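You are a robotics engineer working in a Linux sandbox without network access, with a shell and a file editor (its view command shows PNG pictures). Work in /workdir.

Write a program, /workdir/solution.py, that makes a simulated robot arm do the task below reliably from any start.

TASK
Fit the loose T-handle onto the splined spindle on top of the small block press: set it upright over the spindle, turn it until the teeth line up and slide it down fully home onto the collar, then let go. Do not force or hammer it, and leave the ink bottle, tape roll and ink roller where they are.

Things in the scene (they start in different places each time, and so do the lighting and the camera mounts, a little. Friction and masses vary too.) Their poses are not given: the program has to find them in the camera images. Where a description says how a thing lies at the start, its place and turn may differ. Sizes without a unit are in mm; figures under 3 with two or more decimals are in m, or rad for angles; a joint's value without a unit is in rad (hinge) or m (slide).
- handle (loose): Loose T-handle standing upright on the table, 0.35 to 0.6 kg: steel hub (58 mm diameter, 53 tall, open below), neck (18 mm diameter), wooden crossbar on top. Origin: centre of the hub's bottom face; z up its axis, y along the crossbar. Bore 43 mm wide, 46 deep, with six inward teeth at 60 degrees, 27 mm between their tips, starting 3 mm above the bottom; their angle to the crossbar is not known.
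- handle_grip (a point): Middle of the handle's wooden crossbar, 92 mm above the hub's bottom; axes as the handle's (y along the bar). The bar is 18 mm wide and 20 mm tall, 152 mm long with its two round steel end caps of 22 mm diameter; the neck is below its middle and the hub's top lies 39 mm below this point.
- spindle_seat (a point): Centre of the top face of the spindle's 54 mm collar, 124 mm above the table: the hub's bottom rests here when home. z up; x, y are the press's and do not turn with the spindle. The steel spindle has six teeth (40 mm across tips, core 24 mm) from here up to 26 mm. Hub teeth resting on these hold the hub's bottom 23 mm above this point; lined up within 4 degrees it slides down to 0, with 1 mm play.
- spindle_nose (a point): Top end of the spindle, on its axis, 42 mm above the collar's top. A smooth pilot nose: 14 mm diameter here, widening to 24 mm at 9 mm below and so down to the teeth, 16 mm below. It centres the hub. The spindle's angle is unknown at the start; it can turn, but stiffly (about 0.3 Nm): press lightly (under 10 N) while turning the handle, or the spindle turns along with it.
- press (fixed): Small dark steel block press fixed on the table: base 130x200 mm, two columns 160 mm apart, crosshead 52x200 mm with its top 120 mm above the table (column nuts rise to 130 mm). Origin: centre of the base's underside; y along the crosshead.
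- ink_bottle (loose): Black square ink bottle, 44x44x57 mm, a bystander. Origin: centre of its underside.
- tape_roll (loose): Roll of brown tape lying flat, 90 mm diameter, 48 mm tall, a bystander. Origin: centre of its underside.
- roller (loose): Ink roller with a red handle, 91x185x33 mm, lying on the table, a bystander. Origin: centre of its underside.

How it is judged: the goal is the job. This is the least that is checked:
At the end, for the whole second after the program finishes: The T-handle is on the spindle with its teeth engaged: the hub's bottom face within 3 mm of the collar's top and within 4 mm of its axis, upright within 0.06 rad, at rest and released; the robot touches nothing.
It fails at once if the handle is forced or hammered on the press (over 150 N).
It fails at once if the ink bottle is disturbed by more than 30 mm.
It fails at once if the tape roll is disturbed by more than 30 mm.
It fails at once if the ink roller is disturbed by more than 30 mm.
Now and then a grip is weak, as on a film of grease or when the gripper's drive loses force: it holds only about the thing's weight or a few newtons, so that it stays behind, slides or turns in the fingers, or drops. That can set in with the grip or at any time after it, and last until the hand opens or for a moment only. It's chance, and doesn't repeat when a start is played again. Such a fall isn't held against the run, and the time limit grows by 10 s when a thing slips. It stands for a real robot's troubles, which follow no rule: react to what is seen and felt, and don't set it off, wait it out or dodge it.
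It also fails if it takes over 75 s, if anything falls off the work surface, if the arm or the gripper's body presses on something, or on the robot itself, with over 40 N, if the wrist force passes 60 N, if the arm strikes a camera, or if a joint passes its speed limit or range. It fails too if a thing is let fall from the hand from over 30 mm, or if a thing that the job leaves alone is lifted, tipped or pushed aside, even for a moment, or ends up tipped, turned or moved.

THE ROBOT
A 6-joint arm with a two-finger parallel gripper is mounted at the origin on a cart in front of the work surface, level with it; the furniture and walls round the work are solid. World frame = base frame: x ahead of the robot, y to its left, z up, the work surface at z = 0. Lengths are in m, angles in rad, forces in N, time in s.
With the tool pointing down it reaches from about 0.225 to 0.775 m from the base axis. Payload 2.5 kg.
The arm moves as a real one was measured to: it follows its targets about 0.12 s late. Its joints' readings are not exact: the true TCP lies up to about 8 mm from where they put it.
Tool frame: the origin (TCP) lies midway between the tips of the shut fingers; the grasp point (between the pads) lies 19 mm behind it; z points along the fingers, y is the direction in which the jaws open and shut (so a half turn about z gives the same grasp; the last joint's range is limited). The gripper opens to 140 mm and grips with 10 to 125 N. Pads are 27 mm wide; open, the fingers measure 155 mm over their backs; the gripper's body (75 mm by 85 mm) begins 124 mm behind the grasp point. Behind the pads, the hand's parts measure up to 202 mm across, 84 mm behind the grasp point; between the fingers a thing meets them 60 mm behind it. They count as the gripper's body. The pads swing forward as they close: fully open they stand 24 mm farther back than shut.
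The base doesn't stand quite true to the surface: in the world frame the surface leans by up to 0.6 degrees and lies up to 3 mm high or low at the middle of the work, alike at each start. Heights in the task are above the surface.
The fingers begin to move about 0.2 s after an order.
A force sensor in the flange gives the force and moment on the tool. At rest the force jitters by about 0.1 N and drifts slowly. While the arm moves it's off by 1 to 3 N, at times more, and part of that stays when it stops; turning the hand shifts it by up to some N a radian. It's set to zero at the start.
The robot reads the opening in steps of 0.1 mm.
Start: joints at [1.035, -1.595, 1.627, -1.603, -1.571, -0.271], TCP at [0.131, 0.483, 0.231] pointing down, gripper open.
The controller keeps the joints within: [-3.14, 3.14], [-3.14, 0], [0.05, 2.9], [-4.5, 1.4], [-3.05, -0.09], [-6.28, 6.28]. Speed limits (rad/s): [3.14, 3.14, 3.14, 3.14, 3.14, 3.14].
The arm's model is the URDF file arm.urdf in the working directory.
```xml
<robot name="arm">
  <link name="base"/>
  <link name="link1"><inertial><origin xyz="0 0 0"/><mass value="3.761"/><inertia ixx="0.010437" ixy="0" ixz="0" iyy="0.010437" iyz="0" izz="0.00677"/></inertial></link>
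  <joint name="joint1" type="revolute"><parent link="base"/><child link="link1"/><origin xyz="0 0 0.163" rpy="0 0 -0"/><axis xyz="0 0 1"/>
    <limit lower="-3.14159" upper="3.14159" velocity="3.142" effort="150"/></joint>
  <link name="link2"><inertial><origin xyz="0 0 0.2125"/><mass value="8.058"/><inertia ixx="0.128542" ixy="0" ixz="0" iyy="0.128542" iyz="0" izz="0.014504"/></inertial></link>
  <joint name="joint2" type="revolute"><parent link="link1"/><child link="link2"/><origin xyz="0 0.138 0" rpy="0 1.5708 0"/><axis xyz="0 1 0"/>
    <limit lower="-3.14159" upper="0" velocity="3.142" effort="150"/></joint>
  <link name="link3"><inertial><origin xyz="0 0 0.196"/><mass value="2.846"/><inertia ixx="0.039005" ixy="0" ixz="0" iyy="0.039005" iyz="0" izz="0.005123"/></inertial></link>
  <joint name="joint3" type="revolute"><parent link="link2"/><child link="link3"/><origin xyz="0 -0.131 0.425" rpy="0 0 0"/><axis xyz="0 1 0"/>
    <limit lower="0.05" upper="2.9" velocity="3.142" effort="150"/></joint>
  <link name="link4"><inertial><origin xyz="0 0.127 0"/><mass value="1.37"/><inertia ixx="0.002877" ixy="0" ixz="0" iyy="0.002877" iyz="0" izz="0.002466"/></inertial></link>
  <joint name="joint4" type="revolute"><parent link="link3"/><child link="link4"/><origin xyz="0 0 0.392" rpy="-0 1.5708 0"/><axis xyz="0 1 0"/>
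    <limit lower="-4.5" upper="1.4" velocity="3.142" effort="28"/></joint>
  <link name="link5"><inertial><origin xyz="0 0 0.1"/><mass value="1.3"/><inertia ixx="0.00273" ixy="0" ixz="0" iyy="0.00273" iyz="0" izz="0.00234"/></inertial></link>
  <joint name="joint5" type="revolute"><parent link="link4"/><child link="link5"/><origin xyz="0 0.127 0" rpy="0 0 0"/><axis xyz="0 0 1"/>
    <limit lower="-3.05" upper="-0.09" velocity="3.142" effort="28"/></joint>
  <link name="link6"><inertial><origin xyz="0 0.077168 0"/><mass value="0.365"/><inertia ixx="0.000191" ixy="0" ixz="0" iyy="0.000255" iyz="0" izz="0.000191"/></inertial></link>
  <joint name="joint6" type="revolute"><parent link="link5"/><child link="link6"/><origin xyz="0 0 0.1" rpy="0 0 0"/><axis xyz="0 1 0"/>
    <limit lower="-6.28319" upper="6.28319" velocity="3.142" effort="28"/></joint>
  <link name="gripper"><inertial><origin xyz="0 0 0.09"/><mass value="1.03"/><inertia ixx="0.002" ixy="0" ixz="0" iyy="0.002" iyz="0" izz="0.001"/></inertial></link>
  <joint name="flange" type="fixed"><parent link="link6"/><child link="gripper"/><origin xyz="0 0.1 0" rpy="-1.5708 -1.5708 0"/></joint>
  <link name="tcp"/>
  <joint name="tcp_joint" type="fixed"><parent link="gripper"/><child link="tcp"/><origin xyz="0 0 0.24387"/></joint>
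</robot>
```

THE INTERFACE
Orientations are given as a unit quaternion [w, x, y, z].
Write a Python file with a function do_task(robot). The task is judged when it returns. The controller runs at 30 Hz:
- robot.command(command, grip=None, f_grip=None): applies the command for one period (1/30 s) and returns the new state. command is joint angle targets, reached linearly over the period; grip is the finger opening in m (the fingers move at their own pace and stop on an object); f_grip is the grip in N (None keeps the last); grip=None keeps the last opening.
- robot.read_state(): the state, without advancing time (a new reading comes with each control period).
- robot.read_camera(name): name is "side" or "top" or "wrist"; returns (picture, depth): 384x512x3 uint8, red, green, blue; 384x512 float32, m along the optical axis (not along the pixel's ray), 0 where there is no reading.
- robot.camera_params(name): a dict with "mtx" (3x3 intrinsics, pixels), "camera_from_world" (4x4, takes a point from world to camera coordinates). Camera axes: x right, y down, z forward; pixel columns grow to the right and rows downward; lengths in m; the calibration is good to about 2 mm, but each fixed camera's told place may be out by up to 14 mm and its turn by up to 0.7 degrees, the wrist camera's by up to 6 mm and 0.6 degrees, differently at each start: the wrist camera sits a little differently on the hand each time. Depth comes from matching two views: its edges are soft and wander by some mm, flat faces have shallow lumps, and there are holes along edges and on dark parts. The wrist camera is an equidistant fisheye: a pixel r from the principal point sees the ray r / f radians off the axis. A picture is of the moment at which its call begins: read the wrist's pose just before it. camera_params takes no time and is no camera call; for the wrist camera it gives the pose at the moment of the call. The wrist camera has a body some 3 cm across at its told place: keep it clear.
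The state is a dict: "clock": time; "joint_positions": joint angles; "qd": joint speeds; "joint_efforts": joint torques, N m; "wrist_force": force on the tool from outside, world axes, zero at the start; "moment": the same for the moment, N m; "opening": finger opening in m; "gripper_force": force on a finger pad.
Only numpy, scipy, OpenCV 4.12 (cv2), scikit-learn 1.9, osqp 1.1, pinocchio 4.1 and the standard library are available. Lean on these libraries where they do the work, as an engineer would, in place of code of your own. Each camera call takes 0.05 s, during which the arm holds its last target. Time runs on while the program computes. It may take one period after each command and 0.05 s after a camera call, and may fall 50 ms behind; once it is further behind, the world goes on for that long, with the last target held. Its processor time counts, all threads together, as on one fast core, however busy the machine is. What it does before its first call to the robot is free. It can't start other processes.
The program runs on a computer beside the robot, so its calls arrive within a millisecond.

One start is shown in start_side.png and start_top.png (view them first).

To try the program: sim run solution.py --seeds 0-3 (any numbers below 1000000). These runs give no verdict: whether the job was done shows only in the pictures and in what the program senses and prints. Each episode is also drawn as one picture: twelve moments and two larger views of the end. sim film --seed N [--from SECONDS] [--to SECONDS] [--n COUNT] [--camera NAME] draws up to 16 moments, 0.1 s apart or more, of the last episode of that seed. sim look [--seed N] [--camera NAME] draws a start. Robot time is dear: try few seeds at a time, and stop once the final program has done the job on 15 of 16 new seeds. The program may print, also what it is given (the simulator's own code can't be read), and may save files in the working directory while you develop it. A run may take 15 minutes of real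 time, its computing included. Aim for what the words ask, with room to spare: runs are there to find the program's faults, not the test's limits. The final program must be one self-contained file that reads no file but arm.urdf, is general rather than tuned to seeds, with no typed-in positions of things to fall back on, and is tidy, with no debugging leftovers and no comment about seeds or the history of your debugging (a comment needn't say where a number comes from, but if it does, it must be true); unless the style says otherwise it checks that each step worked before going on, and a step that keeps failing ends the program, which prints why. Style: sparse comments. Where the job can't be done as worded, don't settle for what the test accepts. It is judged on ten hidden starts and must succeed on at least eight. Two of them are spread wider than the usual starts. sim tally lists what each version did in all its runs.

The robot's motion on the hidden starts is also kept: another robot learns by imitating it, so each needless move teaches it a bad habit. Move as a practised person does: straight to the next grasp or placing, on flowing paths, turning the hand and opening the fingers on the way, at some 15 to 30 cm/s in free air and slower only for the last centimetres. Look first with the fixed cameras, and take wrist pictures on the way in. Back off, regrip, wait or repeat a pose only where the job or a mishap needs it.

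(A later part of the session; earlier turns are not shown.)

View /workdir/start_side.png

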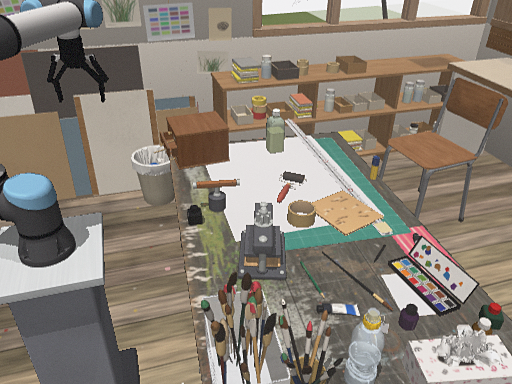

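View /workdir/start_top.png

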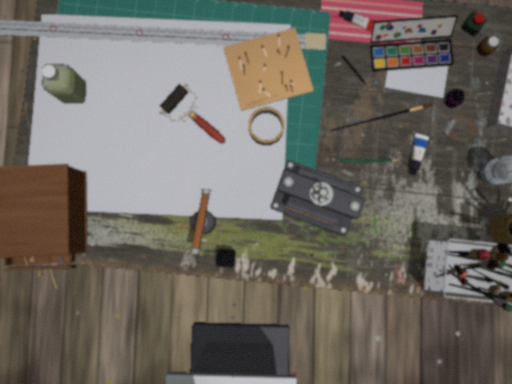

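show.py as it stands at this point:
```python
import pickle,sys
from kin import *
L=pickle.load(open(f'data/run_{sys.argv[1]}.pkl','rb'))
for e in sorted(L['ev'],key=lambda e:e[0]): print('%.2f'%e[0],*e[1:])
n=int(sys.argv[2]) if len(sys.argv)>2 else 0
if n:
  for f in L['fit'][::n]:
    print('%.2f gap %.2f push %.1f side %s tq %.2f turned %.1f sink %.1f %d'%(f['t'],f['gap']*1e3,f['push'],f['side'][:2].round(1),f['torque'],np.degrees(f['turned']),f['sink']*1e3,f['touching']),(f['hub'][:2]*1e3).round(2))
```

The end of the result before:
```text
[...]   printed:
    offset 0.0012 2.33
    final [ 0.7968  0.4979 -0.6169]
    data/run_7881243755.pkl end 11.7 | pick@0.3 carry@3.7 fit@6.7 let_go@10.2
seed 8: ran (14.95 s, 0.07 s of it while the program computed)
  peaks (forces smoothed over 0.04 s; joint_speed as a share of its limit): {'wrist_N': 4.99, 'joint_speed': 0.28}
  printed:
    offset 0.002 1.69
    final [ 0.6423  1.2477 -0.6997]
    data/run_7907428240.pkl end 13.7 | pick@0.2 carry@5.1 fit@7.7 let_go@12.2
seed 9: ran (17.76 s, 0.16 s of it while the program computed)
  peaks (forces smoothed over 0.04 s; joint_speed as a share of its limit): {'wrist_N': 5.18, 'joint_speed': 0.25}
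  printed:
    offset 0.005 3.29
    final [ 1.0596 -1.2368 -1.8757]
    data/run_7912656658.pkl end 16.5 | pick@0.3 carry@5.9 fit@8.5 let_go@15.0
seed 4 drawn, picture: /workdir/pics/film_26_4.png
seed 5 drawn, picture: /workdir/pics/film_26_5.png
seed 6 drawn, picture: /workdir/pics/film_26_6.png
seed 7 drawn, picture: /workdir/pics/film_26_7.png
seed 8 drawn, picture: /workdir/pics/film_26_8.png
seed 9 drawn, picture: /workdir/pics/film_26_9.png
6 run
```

```bash
cd /workdir; python3 show.py 7890423778 3;  python3 show.py 7912656658 3 | tail -68;python3 show.py 7882748512 3 | tail -56
```

```text
0.28 pick until 5.03
3.33 find_bar Bar(top=array([ 0.5519, -0.1974,  0.0952]), yaw=np.float64(0.25187423218693994))
3.65 find_bar Bar(top=array([ 0.5516, -0.1976,  0.0959]), yaw=np.float64(0.25860462652894706))
5.03 held_handle (array([0.0005, 0.    , 0.0656]), np.float64(0.015358817906622451))
5.03 carry until 7.47
6.32 find_seat array([0.4826, 0.086 , 0.1191])
6.32 held_handle (array([0.0004, 0.    , 0.0655]), np.float64(0.01617046449722184))
6.53 find_seat array([0.4821, 0.0861, 0.1186])
6.53 held_handle (array([-0.0003,  0.    ,  0.0655]), np.float64(0.01649707550313046))
6.75 find_seat array([0.4819, 0.0866, 0.1182])
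6.75 held_handle (array([-0.0001,  0.    ,  0.0655]), np.float64(0.015372032361775666))
6.97 find_seat array([0.4815, 0.0879, 0.118 ])
6.97 held_handle (array([0.0004, 0.    , 0.0656]), np.float64(0.015954077987089036))
7.47 fit MISHAP the teeth did not engage
14.52 held_handle (array([0.0005, 0.    , 0.0655]), np.float64(0.014647009954924751))
14.67 held_handle (array([0.0004, 0.    , 0.0655]), np.float64(0.01600131930860381))
14.82 held_handle (array([0.0004, 0.    , 0.0655]), np.float64(0.01618930355319843))
14.97 held_handle (array([-0.0002,  0.    ,  0.0655]), np.float64(0.0160699176884529))
15.12 held_handle (array([-0.0002,  0.    ,  0.0655]), np.float64(0.016314111883014758))
15.27 held_handle (array([-0.0002,  0.    ,  0.0655]), np.float64(0.015566237083057047))
15.42 held_handle (array([0.0005, 0.    , 0.0655]), np.float64(0.01492207819294573))
15.57 held_handle (array([0.0004, 0.    , 0.0655]), np.float64(0.016369775448942667))
7.47 gap 52.86 push 0.0 side [-0.  0.] tq 0.00 turned 0.0 sink 30.0 0 [482.35  87.46]
7.57 gap 49.87 push 0.1 side [ 0.  -0.1] tq 0.00 turned 0.0 sink 29.7 0 [482.11  88.2 ]
7.67 gap 46.91 push -0.0 side [-0.  -0.1] tq 0.01 turned 0.0 sink 29.7 0 [482.1   88.33]
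7.77 gap 43.94 push 0.2 side [-0. -0.] tq -0.00 turned 0.0 sink 29.9 0 [482.1   88.35]
7.87 gap 40.95 push -0.1 side [-0. -0.] tq 0.00 turned 0.0 sink 29.8 0 [482.09  88.36]
7.97 gap 37.97 push 0.1 side [-0.  0.] tq -0.01 turned 0.0 sink 29.9 0 [482.09  88.35]
8.07 gap 34.98 push 0.3 side [-0.  0.] tq -0.01 turned 0.0 sink 30.0 0 [482.09  88.35]
8.17 gap 32.00 push 0.5 side [-0.1  0. ] tq -0.00 turned 0.0 sink 29.6 0 [482.08  88.35]
8.27 gap 29.03 push -0.0 side [-0.  0.] tq -0.00 turned 0.0 sink 27.6 0 [482.08  88.36]
8.37 gap 26.71 push 0.4 side [-0.1 -0.1] tq -0.00 turned 0.0 sink 15.6 0 [482.1   88.34]
8.47 gap 25.38 push 0.1 side [-0.1 -0.1] tq -0.02 turned 0.0 sink 9.2 0 [482.02  88.34]
8.57 gap 24.60 push 0.2 side [-0.7 -0.2] tq -0.02 turned 0.0 sink 6.4 0 [481.97  88.33]
8.67 gap 23.97 push 0.3 side [-1.  -0.4] tq -0.01 turned 0.0 sink 6.1 0 [481.94  88.31]
8.77 gap 23.37 push 0.3 side [-1.1 -0.5] tq -0.01 turned 0.0 sink 5.9 0 [481.91  88.29]
8.87 gap 23.46 push 5.6 side [-2.3 -0.4] tq 0.00 turned 0.5 sink -0.5 1 [482.05  88.24]
8.97 gap 23.52 push 4.8 side [-2.  -0.4] tq -0.01 turned 2.4 sink -0.2 1 [482.01  88.23]
9.07 gap 23.50 push 3.3 side [-1.4  0.1] tq -0.03 turned 5.0 sink 0.6 1 [481.88  88.27]
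9.17 gap 23.45 push 4.2 side [-1.5  0.3] tq -0.02 turned 7.5 sink 0.1 1 [481.78  88.29]
9.27 gap 23.42 push 4.3 side [-1.7  0.3] tq -0.02 turned 10.1 sink 0.1 1 [481.7  88.3]
9.37 gap 23.41 push 3.9 side [-1.6  0.2] tq 0.00 turned 12.7 sink 0.3 1 [481.62  88.3 ]
9.47 gap 23.35 push 2.2 side [-1.3  0.1] tq 0.01 turned 15.3 sink 1.1 1 [481.52  88.31]
9.57 gap 23.22 push 1.3 side [-0.8 -0. ] tq 0.01 turned 17.9 sink 1.6 1 [481.43  88.31]
9.67 gap 22.90 push 0.7 side [-0.7  0.1] tq 0.00 turned 18.7 sink 6.4 0 [481.33  88.34]
9.77 gap 22.24 push 2.9 side [-0.7 -0. ] tq 0.01 turned 18.9 sink 0.8 1 [481.46  88.3 ]
9.87 gap 22.75 push 3.9 side [-1.1 -0. ] tq -0.01 turned 20.3 sink 0.3 1 [481.47  88.3 ]
9.97 gap 22.71 push 3.3 side [-1.6 -0. ] tq -0.02 turned 22.8 sink 0.6 1 [481.4  88.3]
10.07 gap 22.71 push 7.0 side [-1.2  0.6] tq 0.00 turned 25.4 sink -1.3 1 [481.55  88.41]
10.17 gap 22.88 push 8.9 side [-1.5  0.1] tq -0.00 turned 28.0 sink -2.2 1 [481.65  88.32]
10.27 gap 23.08 push 7.4 side [-1.3  0. ] tq 0.01 turned 30.6 sink -1.5 1 [481.58  88.32]
10.37 gap 23.21 push 6.5 side [-0.8  0.2] tq 0.02 turned 33.1 sink -1.0 1 [481.47  88.35]
10.47 gap 23.30 push 5.7 side [-0.6  0.7] tq -0.00 turned 35.7 sink -0.6 1 [481.41  88.41]
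10.57 gap 23.35 push 5.4 side [-0.3  0.7] tq 0.01 turned 38.3 sink -0.5 1 [481.37  88.43]
10.67 gap 23.38 push 4.8 side [-0.4  0.8] tq 0.02 turned 40.9 sink -0.2 1 [481.33  88.46]
10.77 gap 23.41 push 5.3 side [-0.9  0.8] tq 0.02 turned 43.4 sink -0.4 1 [481.28  88.48]
10.87 gap 23.45 push 5.0 side [-1.1  0.9] tq 0.01 turned 46.0 sink -0.2 1 [481.22  88.52]
10.97 gap 23.47 push 4.9 side [-1.2  0.9] tq 0.01 turned 48.6 sink -0.2 1 [481.16  88.57]
11.07 gap 23.50 push 4.9 side [-1.1  0.8] tq 0.02 turned 51.2 sink -0.2 1 [481.1   88.61]
11.17 gap 23.51 push 4.4 side [-1.   0.8] tq 0.02 turned 53.8 sink 0.1 1 [481.06  88.63]
11.27 gap 23.50 push 4.1 side [-0.7  0.7] tq 0.02 turned 56.3 sink 0.2 1 [481.03  88.66]
11.37 gap 23.48 push 3.8 side [-0.3  0.9] tq 0.02 turned 58.9 sink 0.3 1 [481.03  88.7 ]
11.47 gap 23.45 push 5.0 side [-0.5  0.8] tq 0.02 turned 61.5 sink -0.2 1 [481.03  88.72]
11.57 gap 23.47 push 4.6 side [-0.7  0.5] tq 0.01 turned 64.1 sink -0.1 1 [481.    88.71]
11.67 gap 23.48 push 5.0 side [-0.8  0.3] tq 0.02 turned 66.7 sink -0.2 1 [480.98  88.7 ]
11.77 gap 23.49 push 4.0 side [-0.7  0.2] tq 0.01 turned 69.2 sink 0.2 1 [480.95  88.7 ]
11.87 gap 23.46 push 3.8 side [-0.5  0.2] tq 0.02 turned 71.8 sink 0.3 1 [480.92  88.71]
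11.97 gap 23.41 push 3.5 side [-0.4  0.3] tq 0.02 turned 74.4 sink 0.5 1 [480.9   88.72]
12.07 gap 23.34 push 2.1 side [-0.7  0.4] tq 0.03 turned 77.0 sink 1.2 1 [480.79  88.76]
12.17 gap 23.21 push 0.8 side [-1.   0.2] tq 0.02 turned 78.7 sink 6.1 0 [480.65  88.75]
12.27 gap 22.61 push 1.9 side [-1.5  0. ] tq 0.03 turned 78.7 sink 5.7 0 [480.59  88.73]
12.37 gap 22.83 push 3.0 side [-2.   0.1] tq 0.00 turned 79.6 sink 0.8 1 [480.58  88.74]
12.47 gap 22.75 push 2.6 side [-1.9  0.1] tq -0.00 turned 81.9 sink 1.0 1 [480.51  88.74]
12.57 gap 22.69 push 5.3 side [-2.4  0.8] tq -0.01 turned 84.5 sink -0.4 1 [480.51  88.83]
12.67 gap 22.78 push 7.9 side [-2.5  0.1] tq 0.01 turned 87.1 sink -1.7 1 [480.57  88.79]
12.77 gap 22.97 push 9.2 side [-2.3  0.2] tq -0.01 turned 89.7 sink -2.4 1 [480.55  88.77]
12.87 gap 23.20 push 8.1 side [-1.4  0.3] tq 0.01 turned 92.2 sink -1.8 1 [480.45  88.8 ]
12.97 gap 23.35 push 6.9 side [-0.8  0.8] tq 0.01 turned 94.8 sink -1.2 1 [480.35  88.89]
13.07 gap 23.45 push 6.1 side [-0.7  0.9] tq 0.00 turned 97.4 sink -0.8 1 [480.25  88.92]
13.17 gap 23.50 push 5.1 side [-0.7  0.7] tq 0.00 turned 100.0 sink -0.3 1 [480.17  88.93]
13.27 gap 23.52 push 4.7 side [-0.9  0.5] tq -0.00 turned 102.6 sink -0.1 1 [480.11  88.95]
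13.37 gap 23.55 push 5.1 side [-0.9  0.5] tq 0.00 turned 105.1 sink -0.3 1 [480.06  88.97]
13.47 gap 23.58 push 5.5 side [-1.   0.5] tq -0.02 turned 107.7 sink -0.5 1 [480.03  88.98]
13.57 gap 23.62 push 5.3 side [-0.8  0.5] tq -0.01 turned 110.3 sink -0.4 1 [480.  89.]
13.67 gap 23.64 push 4.4 side [-0.5  0.5] tq -0.01 turned 112.9 sink 0.1 1 [479.97  89.03]
13.77 gap 23.63 push 4.2 side [-0.5  0.6] tq -0.01 turned 115.5 sink 0.1 1 [479.96  89.05]
13.87 gap 23.62 push 4.9 side [-1.   0.6] tq -0.02 turned 118.0 sink -0.2 1 [479.9   89.07]
13.97 gap 23.65 push 5.5 side [-1.4  0.5] tq -0.03 turned 120.6 sink -0.5 1 [479.84  89.08]
14.07 gap 23.69 push 4.3 side [-1.5  0.4] tq -0.03 turned 123.2 sink 0.1 1 [479.77  89.09]
14.17 gap 23.68 push 4.1 side [-1.4  0.4] tq -0.04 turned 125.8 sink 0.2 1 [479.68  89.11]
14.27 gap 23.65 push 3.7 side [-1.1  0.4] tq -0.02 turned 128.3 sink 0.4 1 [479.62  89.13]
14.37 gap 23.60 push 3.2 side [-0.8  0.3] tq -0.04 turned 130.9 sink 0.6 1 [479.58  89.14]
8.51 fit until 14.97
14.97 let_go until 16.46
16.46 find_bar Bar(top=array([ 0.5426, -0.105 ,  0.2215]), yaw=np.float64(-0.5008937708257172))
8.51 gap 52.86 push 0.0 side [-0.  0.] tq 0.00 turned 0.0 sink 30.0 0 [ 536.19 -103.57]
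8.61 gap 49.87 push 0.0 side [-0.   0.1] tq 0.00 turned 0.0 sink 29.8 0 [ 536.3  -104.24]
8.71 gap 46.89 push 0.1 side [-0.   0.1] tq -0.01 turned 0.0 sink 29.8 0 [ 536.34 -104.36]
8.81 gap 43.91 push 0.2 side [0.  0.1] tq -0.00 turned 0.0 sink 29.8 0 [ 536.34 -104.38]
8.91 gap 40.93 push 0.0 side [-0.  0.] tq -0.01 turned 0.0 sink 29.9 0 [ 536.34 -104.38]
9.01 gap 37.94 push -0.6 side [-0.  0.] tq -0.00 turned 0.0 sink 29.9 0 [ 536.34 -104.38]
9.11 gap 34.95 push -0.1 side [-0.   0.1] tq -0.01 turned 0.0 sink 29.8 0 [ 536.34 -104.38]
9.21 gap 31.98 push 1.2 side [0.7 0.2] tq 0.00 turned 0.0 sink 27.3 0 [ 536.39 -104.38]
9.31 gap 29.65 push 2.5 side [4.  0.8] tq 0.01 turned 0.0 sink 1.0 1 [ 537.   -104.37]
9.41 gap 31.18 push 2.7 side [6.4 0.9] tq 0.02 turned 0.0 sink 0.9 1 [ 537.42 -104.26]
9.51 gap 31.07 push 2.1 side [5.5 0.8] tq 0.01 turned 0.0 sink 1.2 1 [ 537.63 -104.25]
9.61 gap 30.95 push 2.6 side [4.1 0.7] tq 0.00 turned 0.0 sink 1.0 1 [ 537.89 -104.24]
9.71 gap 30.86 push 2.5 side [3.4 0.4] tq 0.01 turned 0.0 sink 1.0 1 [ 538.13 -104.21]
9.81 gap 30.76 push 2.3 side [2.9 0.2] tq 0.01 turned 0.0 sink 1.1 1 [ 538.32 -104.19]
9.91 gap 30.64 push 1.9 side [2.6 0.2] tq 0.01 turned 0.0 sink 1.3 1 [ 538.48 -104.17]
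10.01 gap 30.51 push 1.7 side [2.4 0.1] tq 0.01 turned 0.0 sink 1.4 1 [ 538.63 -104.16]
10.11 gap 30.36 push 1.7 side [2.2 0. ] tq 0.00 turned 0.0 sink 1.4 1 [ 538.76 -104.16]
10.21 gap 30.22 push 1.7 side [ 2.1 -0.1] tq 0.00 turned 0.0 sink 1.4 1 [ 538.89 -104.16]
10.31 gap 30.07 push 1.4 side [ 2.1 -0.1] tq -0.00 turned 0.0 sink 1.5 1 [ 539.01 -104.17]
10.41 gap 29.92 push 1.4 side [ 2.  -0.2] tq 0.00 turned 0.0 sink 1.5 1 [ 539.12 -104.18]
10.51 gap 29.60 push 1.3 side [ 2.  -0.2] tq 0.00 turned 0.0 sink 11.5 0 [ 539.23 -104.2 ]
10.61 gap 28.02 push 1.8 side [ 2.3 -0.3] tq 0.01 turned 0.0 sink 16.2 0 [ 539.41 -104.22]
10.71 gap 28.12 push 1.5 side [ 3.9 -0.7] tq 0.01 turned 0.5 sink 1.5 1 [ 539.75 -104.31]
10.81 gap 27.57 push 0.1 side [ 4.6 -1.2] tq 0.00 turned 0.5 sink 8.3 0 [ 539.87 -104.33]
10.91 gap 26.72 push 0.8 side [ 3.5 -0.9] tq 0.00 turned 0.5 sink 8.8 0 [ 540.07 -104.38]
11.01 gap 25.87 push 0.4 side [ 2.8 -0.7] tq 0.00 turned 0.5 sink 7.7 0 [ 540.23 -104.42]
11.11 gap 25.16 push 0.4 side [ 2.  -0.6] tq 0.00 turned 0.5 sink 6.1 0 [ 540.35 -104.45]
11.21 gap 24.59 push 0.2 side [ 1.5 -0.5] tq 0.00 turned 0.5 sink 5.6 0 [ 540.42 -104.46]
11.31 gap 24.01 push 1.0 side [ 1.  -0.3] tq -0.00 turned 0.5 sink 6.1 0 [ 540.49 -104.48]
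11.41 gap 23.41 push 0.4 side [ 1.1 -0.6] tq -0.00 turned 0.5 sink 5.9 0 [ 540.55 -104.53]
11.51 gap 22.82 push 0.4 side [ 1.1 -0.6] tq -0.00 turned 0.5 sink 5.9 0 [ 540.59 -104.55]
11.61 gap 22.22 push 0.5 side [ 1.  -0.6] tq -0.00 turned 0.5 sink 6.0 0 [ 540.62 -104.58]
11.71 gap 21.62 push 0.0 side [ 0.9 -0.6] tq 0.00 turned 0.5 sink 6.1 0 [ 540.65 -104.6 ]
11.81 gap 21.69 push 4.2 side [-0.2 -0.4] tq 0.01 turned 1.0 sink 0.1 1 [ 540.81 -104.71]
11.91 gap 21.69 push 4.2 side [-0. -0.] tq -0.01 turned 2.9 sink 0.2 1 [ 540.85 -104.69]
12.01 gap 21.66 push 3.8 side [0.3 0.3] tq -0.02 turned 5.4 sink 0.4 1 [ 540.88 -104.63]
12.11 gap 21.62 push 3.8 side [0.3 0.5] tq -0.01 turned 8.0 sink 0.4 1 [ 540.89 -104.6 ]
12.21 gap 21.60 push 4.2 side [0.5 0.3] tq -0.02 turned 10.6 sink 0.1 1 [ 540.92 -104.63]
12.31 gap 21.58 push 4.4 side [0.6 0.2] tq -0.02 turned 13.2 sink 0.0 1 [ 540.94 -104.65]
12.41 gap 21.58 push 4.6 side [0.7 0.3] tq -0.01 turned 15.8 sink -0.1 1 [ 540.97 -104.65]
12.51 gap 21.59 push 4.3 side [0.8 0.4] tq -0.01 turned 18.3 sink 0.1 1 [ 540.99 -104.63]
12.61 gap 21.58 push 4.0 side [0.8 0.6] tq -0.02 turned 20.9 sink 0.3 1 [ 541.   -104.59]
12.71 gap 21.56 push 4.3 side [0.6 0.8] tq -0.02 turned 23.5 sink 0.1 1 [ 541.   -104.54]
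12.81 gap 21.54 push 3.9 side [0.4 0.7] tq -0.01 turned 26.1 sink 0.3 1 [ 540.98 -104.5 ]
12.91 gap 21.50 push 4.0 side [0.1 0.4] tq -0.01 turned 28.6 sink 0.2 1 [ 540.93 -104.53]
13.01 gap 21.47 push 3.3 side [-0.2 -0. ] tq -0.01 turned 31.2 sink 0.6 1 [ 540.88 -104.57]
13.11 gap 21.40 push 2.7 side [ 0.2 -0.1] tq -0.01 turned 33.8 sink 0.9 1 [ 540.89 -104.56]
13.21 gap 21.28 push 1.6 side [ 0.7 -0. ] tq -0.02 turned 36.4 sink 1.4 1 [ 540.89 -104.53]
13.31 gap 20.97 push 0.2 side [1.2 0.1] tq -0.02 turned 37.2 sink 11.1 0 [ 540.85 -104.46]
13.41 gap 19.36 push 0.3 side [1.7 0.3] tq -0.01 turned 37.2 sink 23.4 0 [ 540.97 -104.44]
13.51 gap 17.09 push 0.3 side [2.2 0.5] tq -0.02 turned 37.2 sink 21.5 0 [ 541.11 -104.42]
13.61 gap 14.97 push 0.2 side [2.4 0.4] tq -0.03 turned 37.2 sink 21.0 0 [ 541.21 -104.4 ]
13.71 gap 12.84 push -0.2 side [2.1 0.3] tq -0.04 turned 37.2 sink 22.1 0 [ 541.29 -104.38]
13.81 gap 10.58 push 0.4 side [1.7 0.1] tq -0.03 turned 37.2 sink 23.6 0 [ 541.37 -104.37]
13.91 gap 8.17 push 0.2 side [1.3 0.1] tq -0.02 turned 37.2 sink 25.0 0 [ 541.43 -104.37]
14.01 gap 5.63 push 0.1 side [ 1. -0.] tq -0.02 turned 37.2 sink 22.4 0 [ 541.46 -104.38]
14.11 gap 3.67 push 0.2 side [ 0.8 -0. ] tq -0.01 turned 37.2 sink 14.2 0 [ 541.47 -104.36]
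14.21 gap 2.45 push -0.2 side [ 0.7 -0.1] tq -0.03 turned 37.2 sink 8.8 0 [ 541.46 -104.36]
14.31 gap 1.69 push -0.3 side [ 0.6 -0.1] tq -0.02 turned 37.2 sink 6.4 0 [ 541.47 -104.36]
14.41 gap 1.04 push -0.3 side [ 0.6 -0.1] tq -0.02 turned 37.2 sink 6.5 0 [ 541.48 -104.37]
14.51 gap 0.39 push -0.3 side [ 0.5 -0.1] tq -0.02 turned 37.2 sink 6.6 0 [ 541.49 -104.37]
14.61 gap -0.26 push -0.2 side [ 0.5 -0.1] tq -0.02 turned 37.2 sink 6.6 0 [ 541.48 -104.37]
14.71 gap -0.92 push 0.2 side [ 0.4 -0. ] tq -0.01 turned 37.2 sink 6.6 0 [ 541.48 -104.37]
14.81 gap -1.58 push 2.7 side [ 0.3 -0.1] tq -0.00 turned 37.2 sink 3.7 1 [ 541.56 -104.43]
14.91 gap -1.32 push 5.6 side [-0.6  0.2] tq -0.00 turned 37.2 sink 2.2 1 [ 541.7 -104.5]
6.68 gap 49.82 push 0.2 side [-0.   0.1] tq -0.00 turned 0.0 sink 29.8 0 [ 536.82 -243.23]
6.78 gap 46.85 push 0.5 side [-0.   0.1] tq -0.00 turned 0.0 sink 29.7 0 [ 536.88 -243.44]
6.88 gap 43.87 push 0.3 side [-0.  0.] tq 0.00 turned 0.0 sink 29.9 0 [ 536.9  -243.48]
6.98 gap 40.89 push 0.4 side [-0.  0.] tq 0.01 turned 0.0 sink 29.9 0 [ 536.9  -243.48]
7.08 gap 37.90 push 0.3 side [-0.1  0. ] tq -0.01 turned 0.0 sink 29.8 0 [ 536.91 -243.49]
7.18 gap 34.92 push 0.3 side [-0. -0.] tq 0.01 turned 0.0 sink 29.8 0 [ 536.9  -243.48]
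7.28 gap 32.28 push 2.5 side [-1.  -3.1] tq 0.01 turned 0.0 sink 1.0 1 [ 536.88 -243.94]
7.38 gap 34.11 push 2.6 side [-1.5 -5.6] tq 0.01 turned 0.0 sink 0.9 1 [ 536.73 -244.44]
7.48 gap 34.00 push 1.8 side [-1.3 -4.6] tq 0.01 turned 0.0 sink 1.3 1 [ 536.68 -244.59]
7.58 gap 33.87 push 2.2 side [-1.1 -3.5] tq 0.01 turned 0.0 sink 1.2 1 [ 536.64 -244.79]
7.68 gap 33.75 push 2.2 side [-0.9 -2.8] tq 0.01 turned 0.0 sink 1.2 1 [ 536.59 -244.96]
7.78 gap 33.64 push 2.0 side [-0.7 -2.4] tq 0.01 turned 0.0 sink 1.2 1 [ 536.53 -245.13]
7.88 gap 33.51 push 1.9 side [-0.7 -2.2] tq 0.01 turned 0.0 sink 1.3 1 [ 536.48 -245.26]
7.98 gap 33.38 push 2.0 side [-0.6 -2. ] tq 0.00 turned 0.0 sink 1.3 1 [ 536.44 -245.37]
8.08 gap 33.25 push 1.7 side [-0.6 -1.9] tq -0.00 turned 0.0 sink 1.4 1 [ 536.4  -245.48]
8.18 gap 33.11 push 1.7 side [-0.6 -1.9] tq 0.01 turned 0.0 sink 1.4 1 [ 536.36 -245.57]
8.28 gap 32.96 push 1.6 side [-0.6 -1.8] tq -0.00 turned 0.0 sink 1.4 1 [ 536.32 -245.67]
8.38 gap 32.82 push 1.5 side [-0.6 -1.8] tq -0.01 turned 0.0 sink 1.5 1 [ 536.3  -245.77]
8.48 gap 32.67 push 1.7 side [-0.6 -1.7] tq -0.01 turned 0.0 sink 1.4 1 [ 536.26 -245.86]
8.58 gap 32.52 push 1.6 side [-0.6 -1.7] tq -0.01 turned 0.0 sink 1.5 1 [ 536.23 -245.96]
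8.68 gap 32.38 push 1.7 side [-0.6 -1.7] tq 0.00 turned 0.0 sink 1.4 1 [ 536.2  -246.05]
8.78 gap 32.24 push 1.6 side [-0.6 -1.7] tq -0.01 turned 0.0 sink 1.4 1 [ 536.17 -246.14]
8.88 gap 32.10 push 1.5 side [-0.6 -1.7] tq -0.01 turned 0.0 sink 1.5 1 [ 536.14 -246.22]
8.98 gap 31.95 push 1.6 side [-0.5 -1.6] tq -0.00 turned 0.0 sink 1.4 1 [ 536.11 -246.31]
9.08 gap 31.80 push 1.7 side [-0.5 -1.6] tq -0.01 turned 0.0 sink 1.4 1 [ 536.09 -246.39]
9.18 gap 31.65 push 1.3 side [-0.5 -1.6] tq -0.00 turned 0.0 sink 1.6 1 [ 536.06 -246.47]
9.28 gap 30.99 push 1.2 side [-0.5 -1.7] tq 0.01 turned 0.0 sink 16.6 0 [ 536.03 -246.57]
9.38 gap 28.98 push 0.7 side [-0.7 -2.3] tq 0.02 turned 0.0 sink 19.2 0 [ 536.02 -246.75]
9.48 gap 27.35 push 0.1 side [-0.9 -2.7] tq 0.01 turned 0.0 sink 12.4 0 [ 535.89 -246.89]
9.58 gap 26.21 push 0.6 side [-0.7 -2.2] tq 0.02 turned 0.0 sink 9.6 0 [ 535.83 -246.95]
9.68 gap 25.34 push 0.9 side [-1.3 -1.9] tq 0.01 turned 0.0 sink 6.6 0 [ 535.75 -247.06]
9.78 gap 24.75 push 0.3 side [-1.3 -1.6] tq 0.00 turned 0.0 sink 5.2 0 [ 535.65 -247.13]
9.88 gap 24.23 push 0.3 side [-1.1 -1.3] tq -0.01 turned 0.0 sink 5.5 0 [ 535.61 -247.19]
9.98 gap 23.67 push 1.5 side [-1.  -0.8] tq -0.01 turned 0.0 sink 5.8 0 [ 535.61 -247.26]
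10.08 gap 23.94 push 5.2 side [-1.5 -0. ] tq -0.03 turned 1.0 sink -0.3 1 [ 535.71 -247.35]
10.18 gap 23.96 push 4.2 side [-1.2 -0.2] tq -0.02 turned 3.2 sink 0.1 1 [ 535.65 -247.37]
10.28 gap 23.93 push 3.2 side [-1.  -0.4] tq -0.01 turned 5.8 sink 0.7 1 [ 535.57 -247.34]
10.38 gap 23.84 push 1.2 side [-0.9 -0.5] tq -0.01 turned 8.4 sink 1.6 1 [ 535.47 -247.3 ]
10.48 gap 23.38 push 0.5 side [-0.5 -0.9] tq -0.00 turned 8.4 sink 6.1 0 [ 535.39 -247.32]
10.58 gap 22.78 push 0.7 side [-0.4 -1.3] tq -0.02 turned 8.4 sink 5.8 0 [ 535.37 -247.42]
10.68 gap 22.21 push 0.4 side [-0.5 -1.6] tq -0.05 turned 8.4 sink 5.5 0 [ 535.34 -247.52]
10.78 gap 21.66 push 0.8 side [-0.6 -1.8] tq -0.05 turned 8.4 sink 5.4 0 [ 535.3  -247.61]
10.88 gap 21.12 push 0.6 side [-0.5 -1.7] tq -0.04 turned 8.4 sink 5.4 0 [ 535.28 -247.68]
10.98 gap 20.08 push 0.5 side [-0.5 -1.5] tq -0.04 turned 8.4 sink 20.4 0 [ 535.27 -247.74]
11.08 gap 17.77 push 0.9 side [-0.5 -1.3] tq -0.02 turned 8.4 sink 24.7 0 [ 535.28 -247.82]
11.18 gap 15.29 push 0.3 side [-0.4 -1.3] tq -0.02 turned 8.4 sink 24.9 0 [ 535.23 -247.87]
11.28 gap 12.79 push 0.7 side [-0.4 -1.2] tq -0.02 turned 8.4 sink 25.1 0 [ 535.2  -247.92]
11.38 gap 10.27 push 0.5 side [-0.5 -1.1] tq -0.03 turned 8.4 sink 25.4 0 [ 535.17 -247.95]
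11.48 gap 7.72 push 0.7 side [-0.5 -1. ] tq -0.02 turned 8.4 sink 25.7 0 [ 535.14 -247.98]
11.58 gap 5.21 push 0.5 side [-0.6 -0.9] tq -0.02 turned 8.4 sink 20.4 0 [ 535.12 -248.01]
11.68 gap 3.44 push 0.4 side [-0.6 -0.9] tq -0.01 turned 8.4 sink 12.8 0 [ 535.07 -248.03]
11.78 gap 2.34 push 0.7 side [-0.6 -0.8] tq -0.02 turned 8.4 sink 8.1 0 [ 535.03 -248.03]
11.88 gap 1.64 push 0.5 side [-0.7 -0.7] tq -0.03 turned 8.4 sink 6.2 0 [ 535.02 -248.06]
11.98 gap 1.02 push 0.4 side [-0.7 -0.6] tq -0.03 turned 8.4 sink 6.2 0 [ 535.   -248.07]
12.08 gap 1.14 push 5.4 side [-2.   0.5] tq -0.04 turned 8.4 sink 2.3 1 [ 535.1  -248.17]
12.18 gap 0.90 push 5.7 side [-1.9  0.5] tq -0.03 turned 8.4 sink 2.2 1 [ 535.08 -248.17]
```

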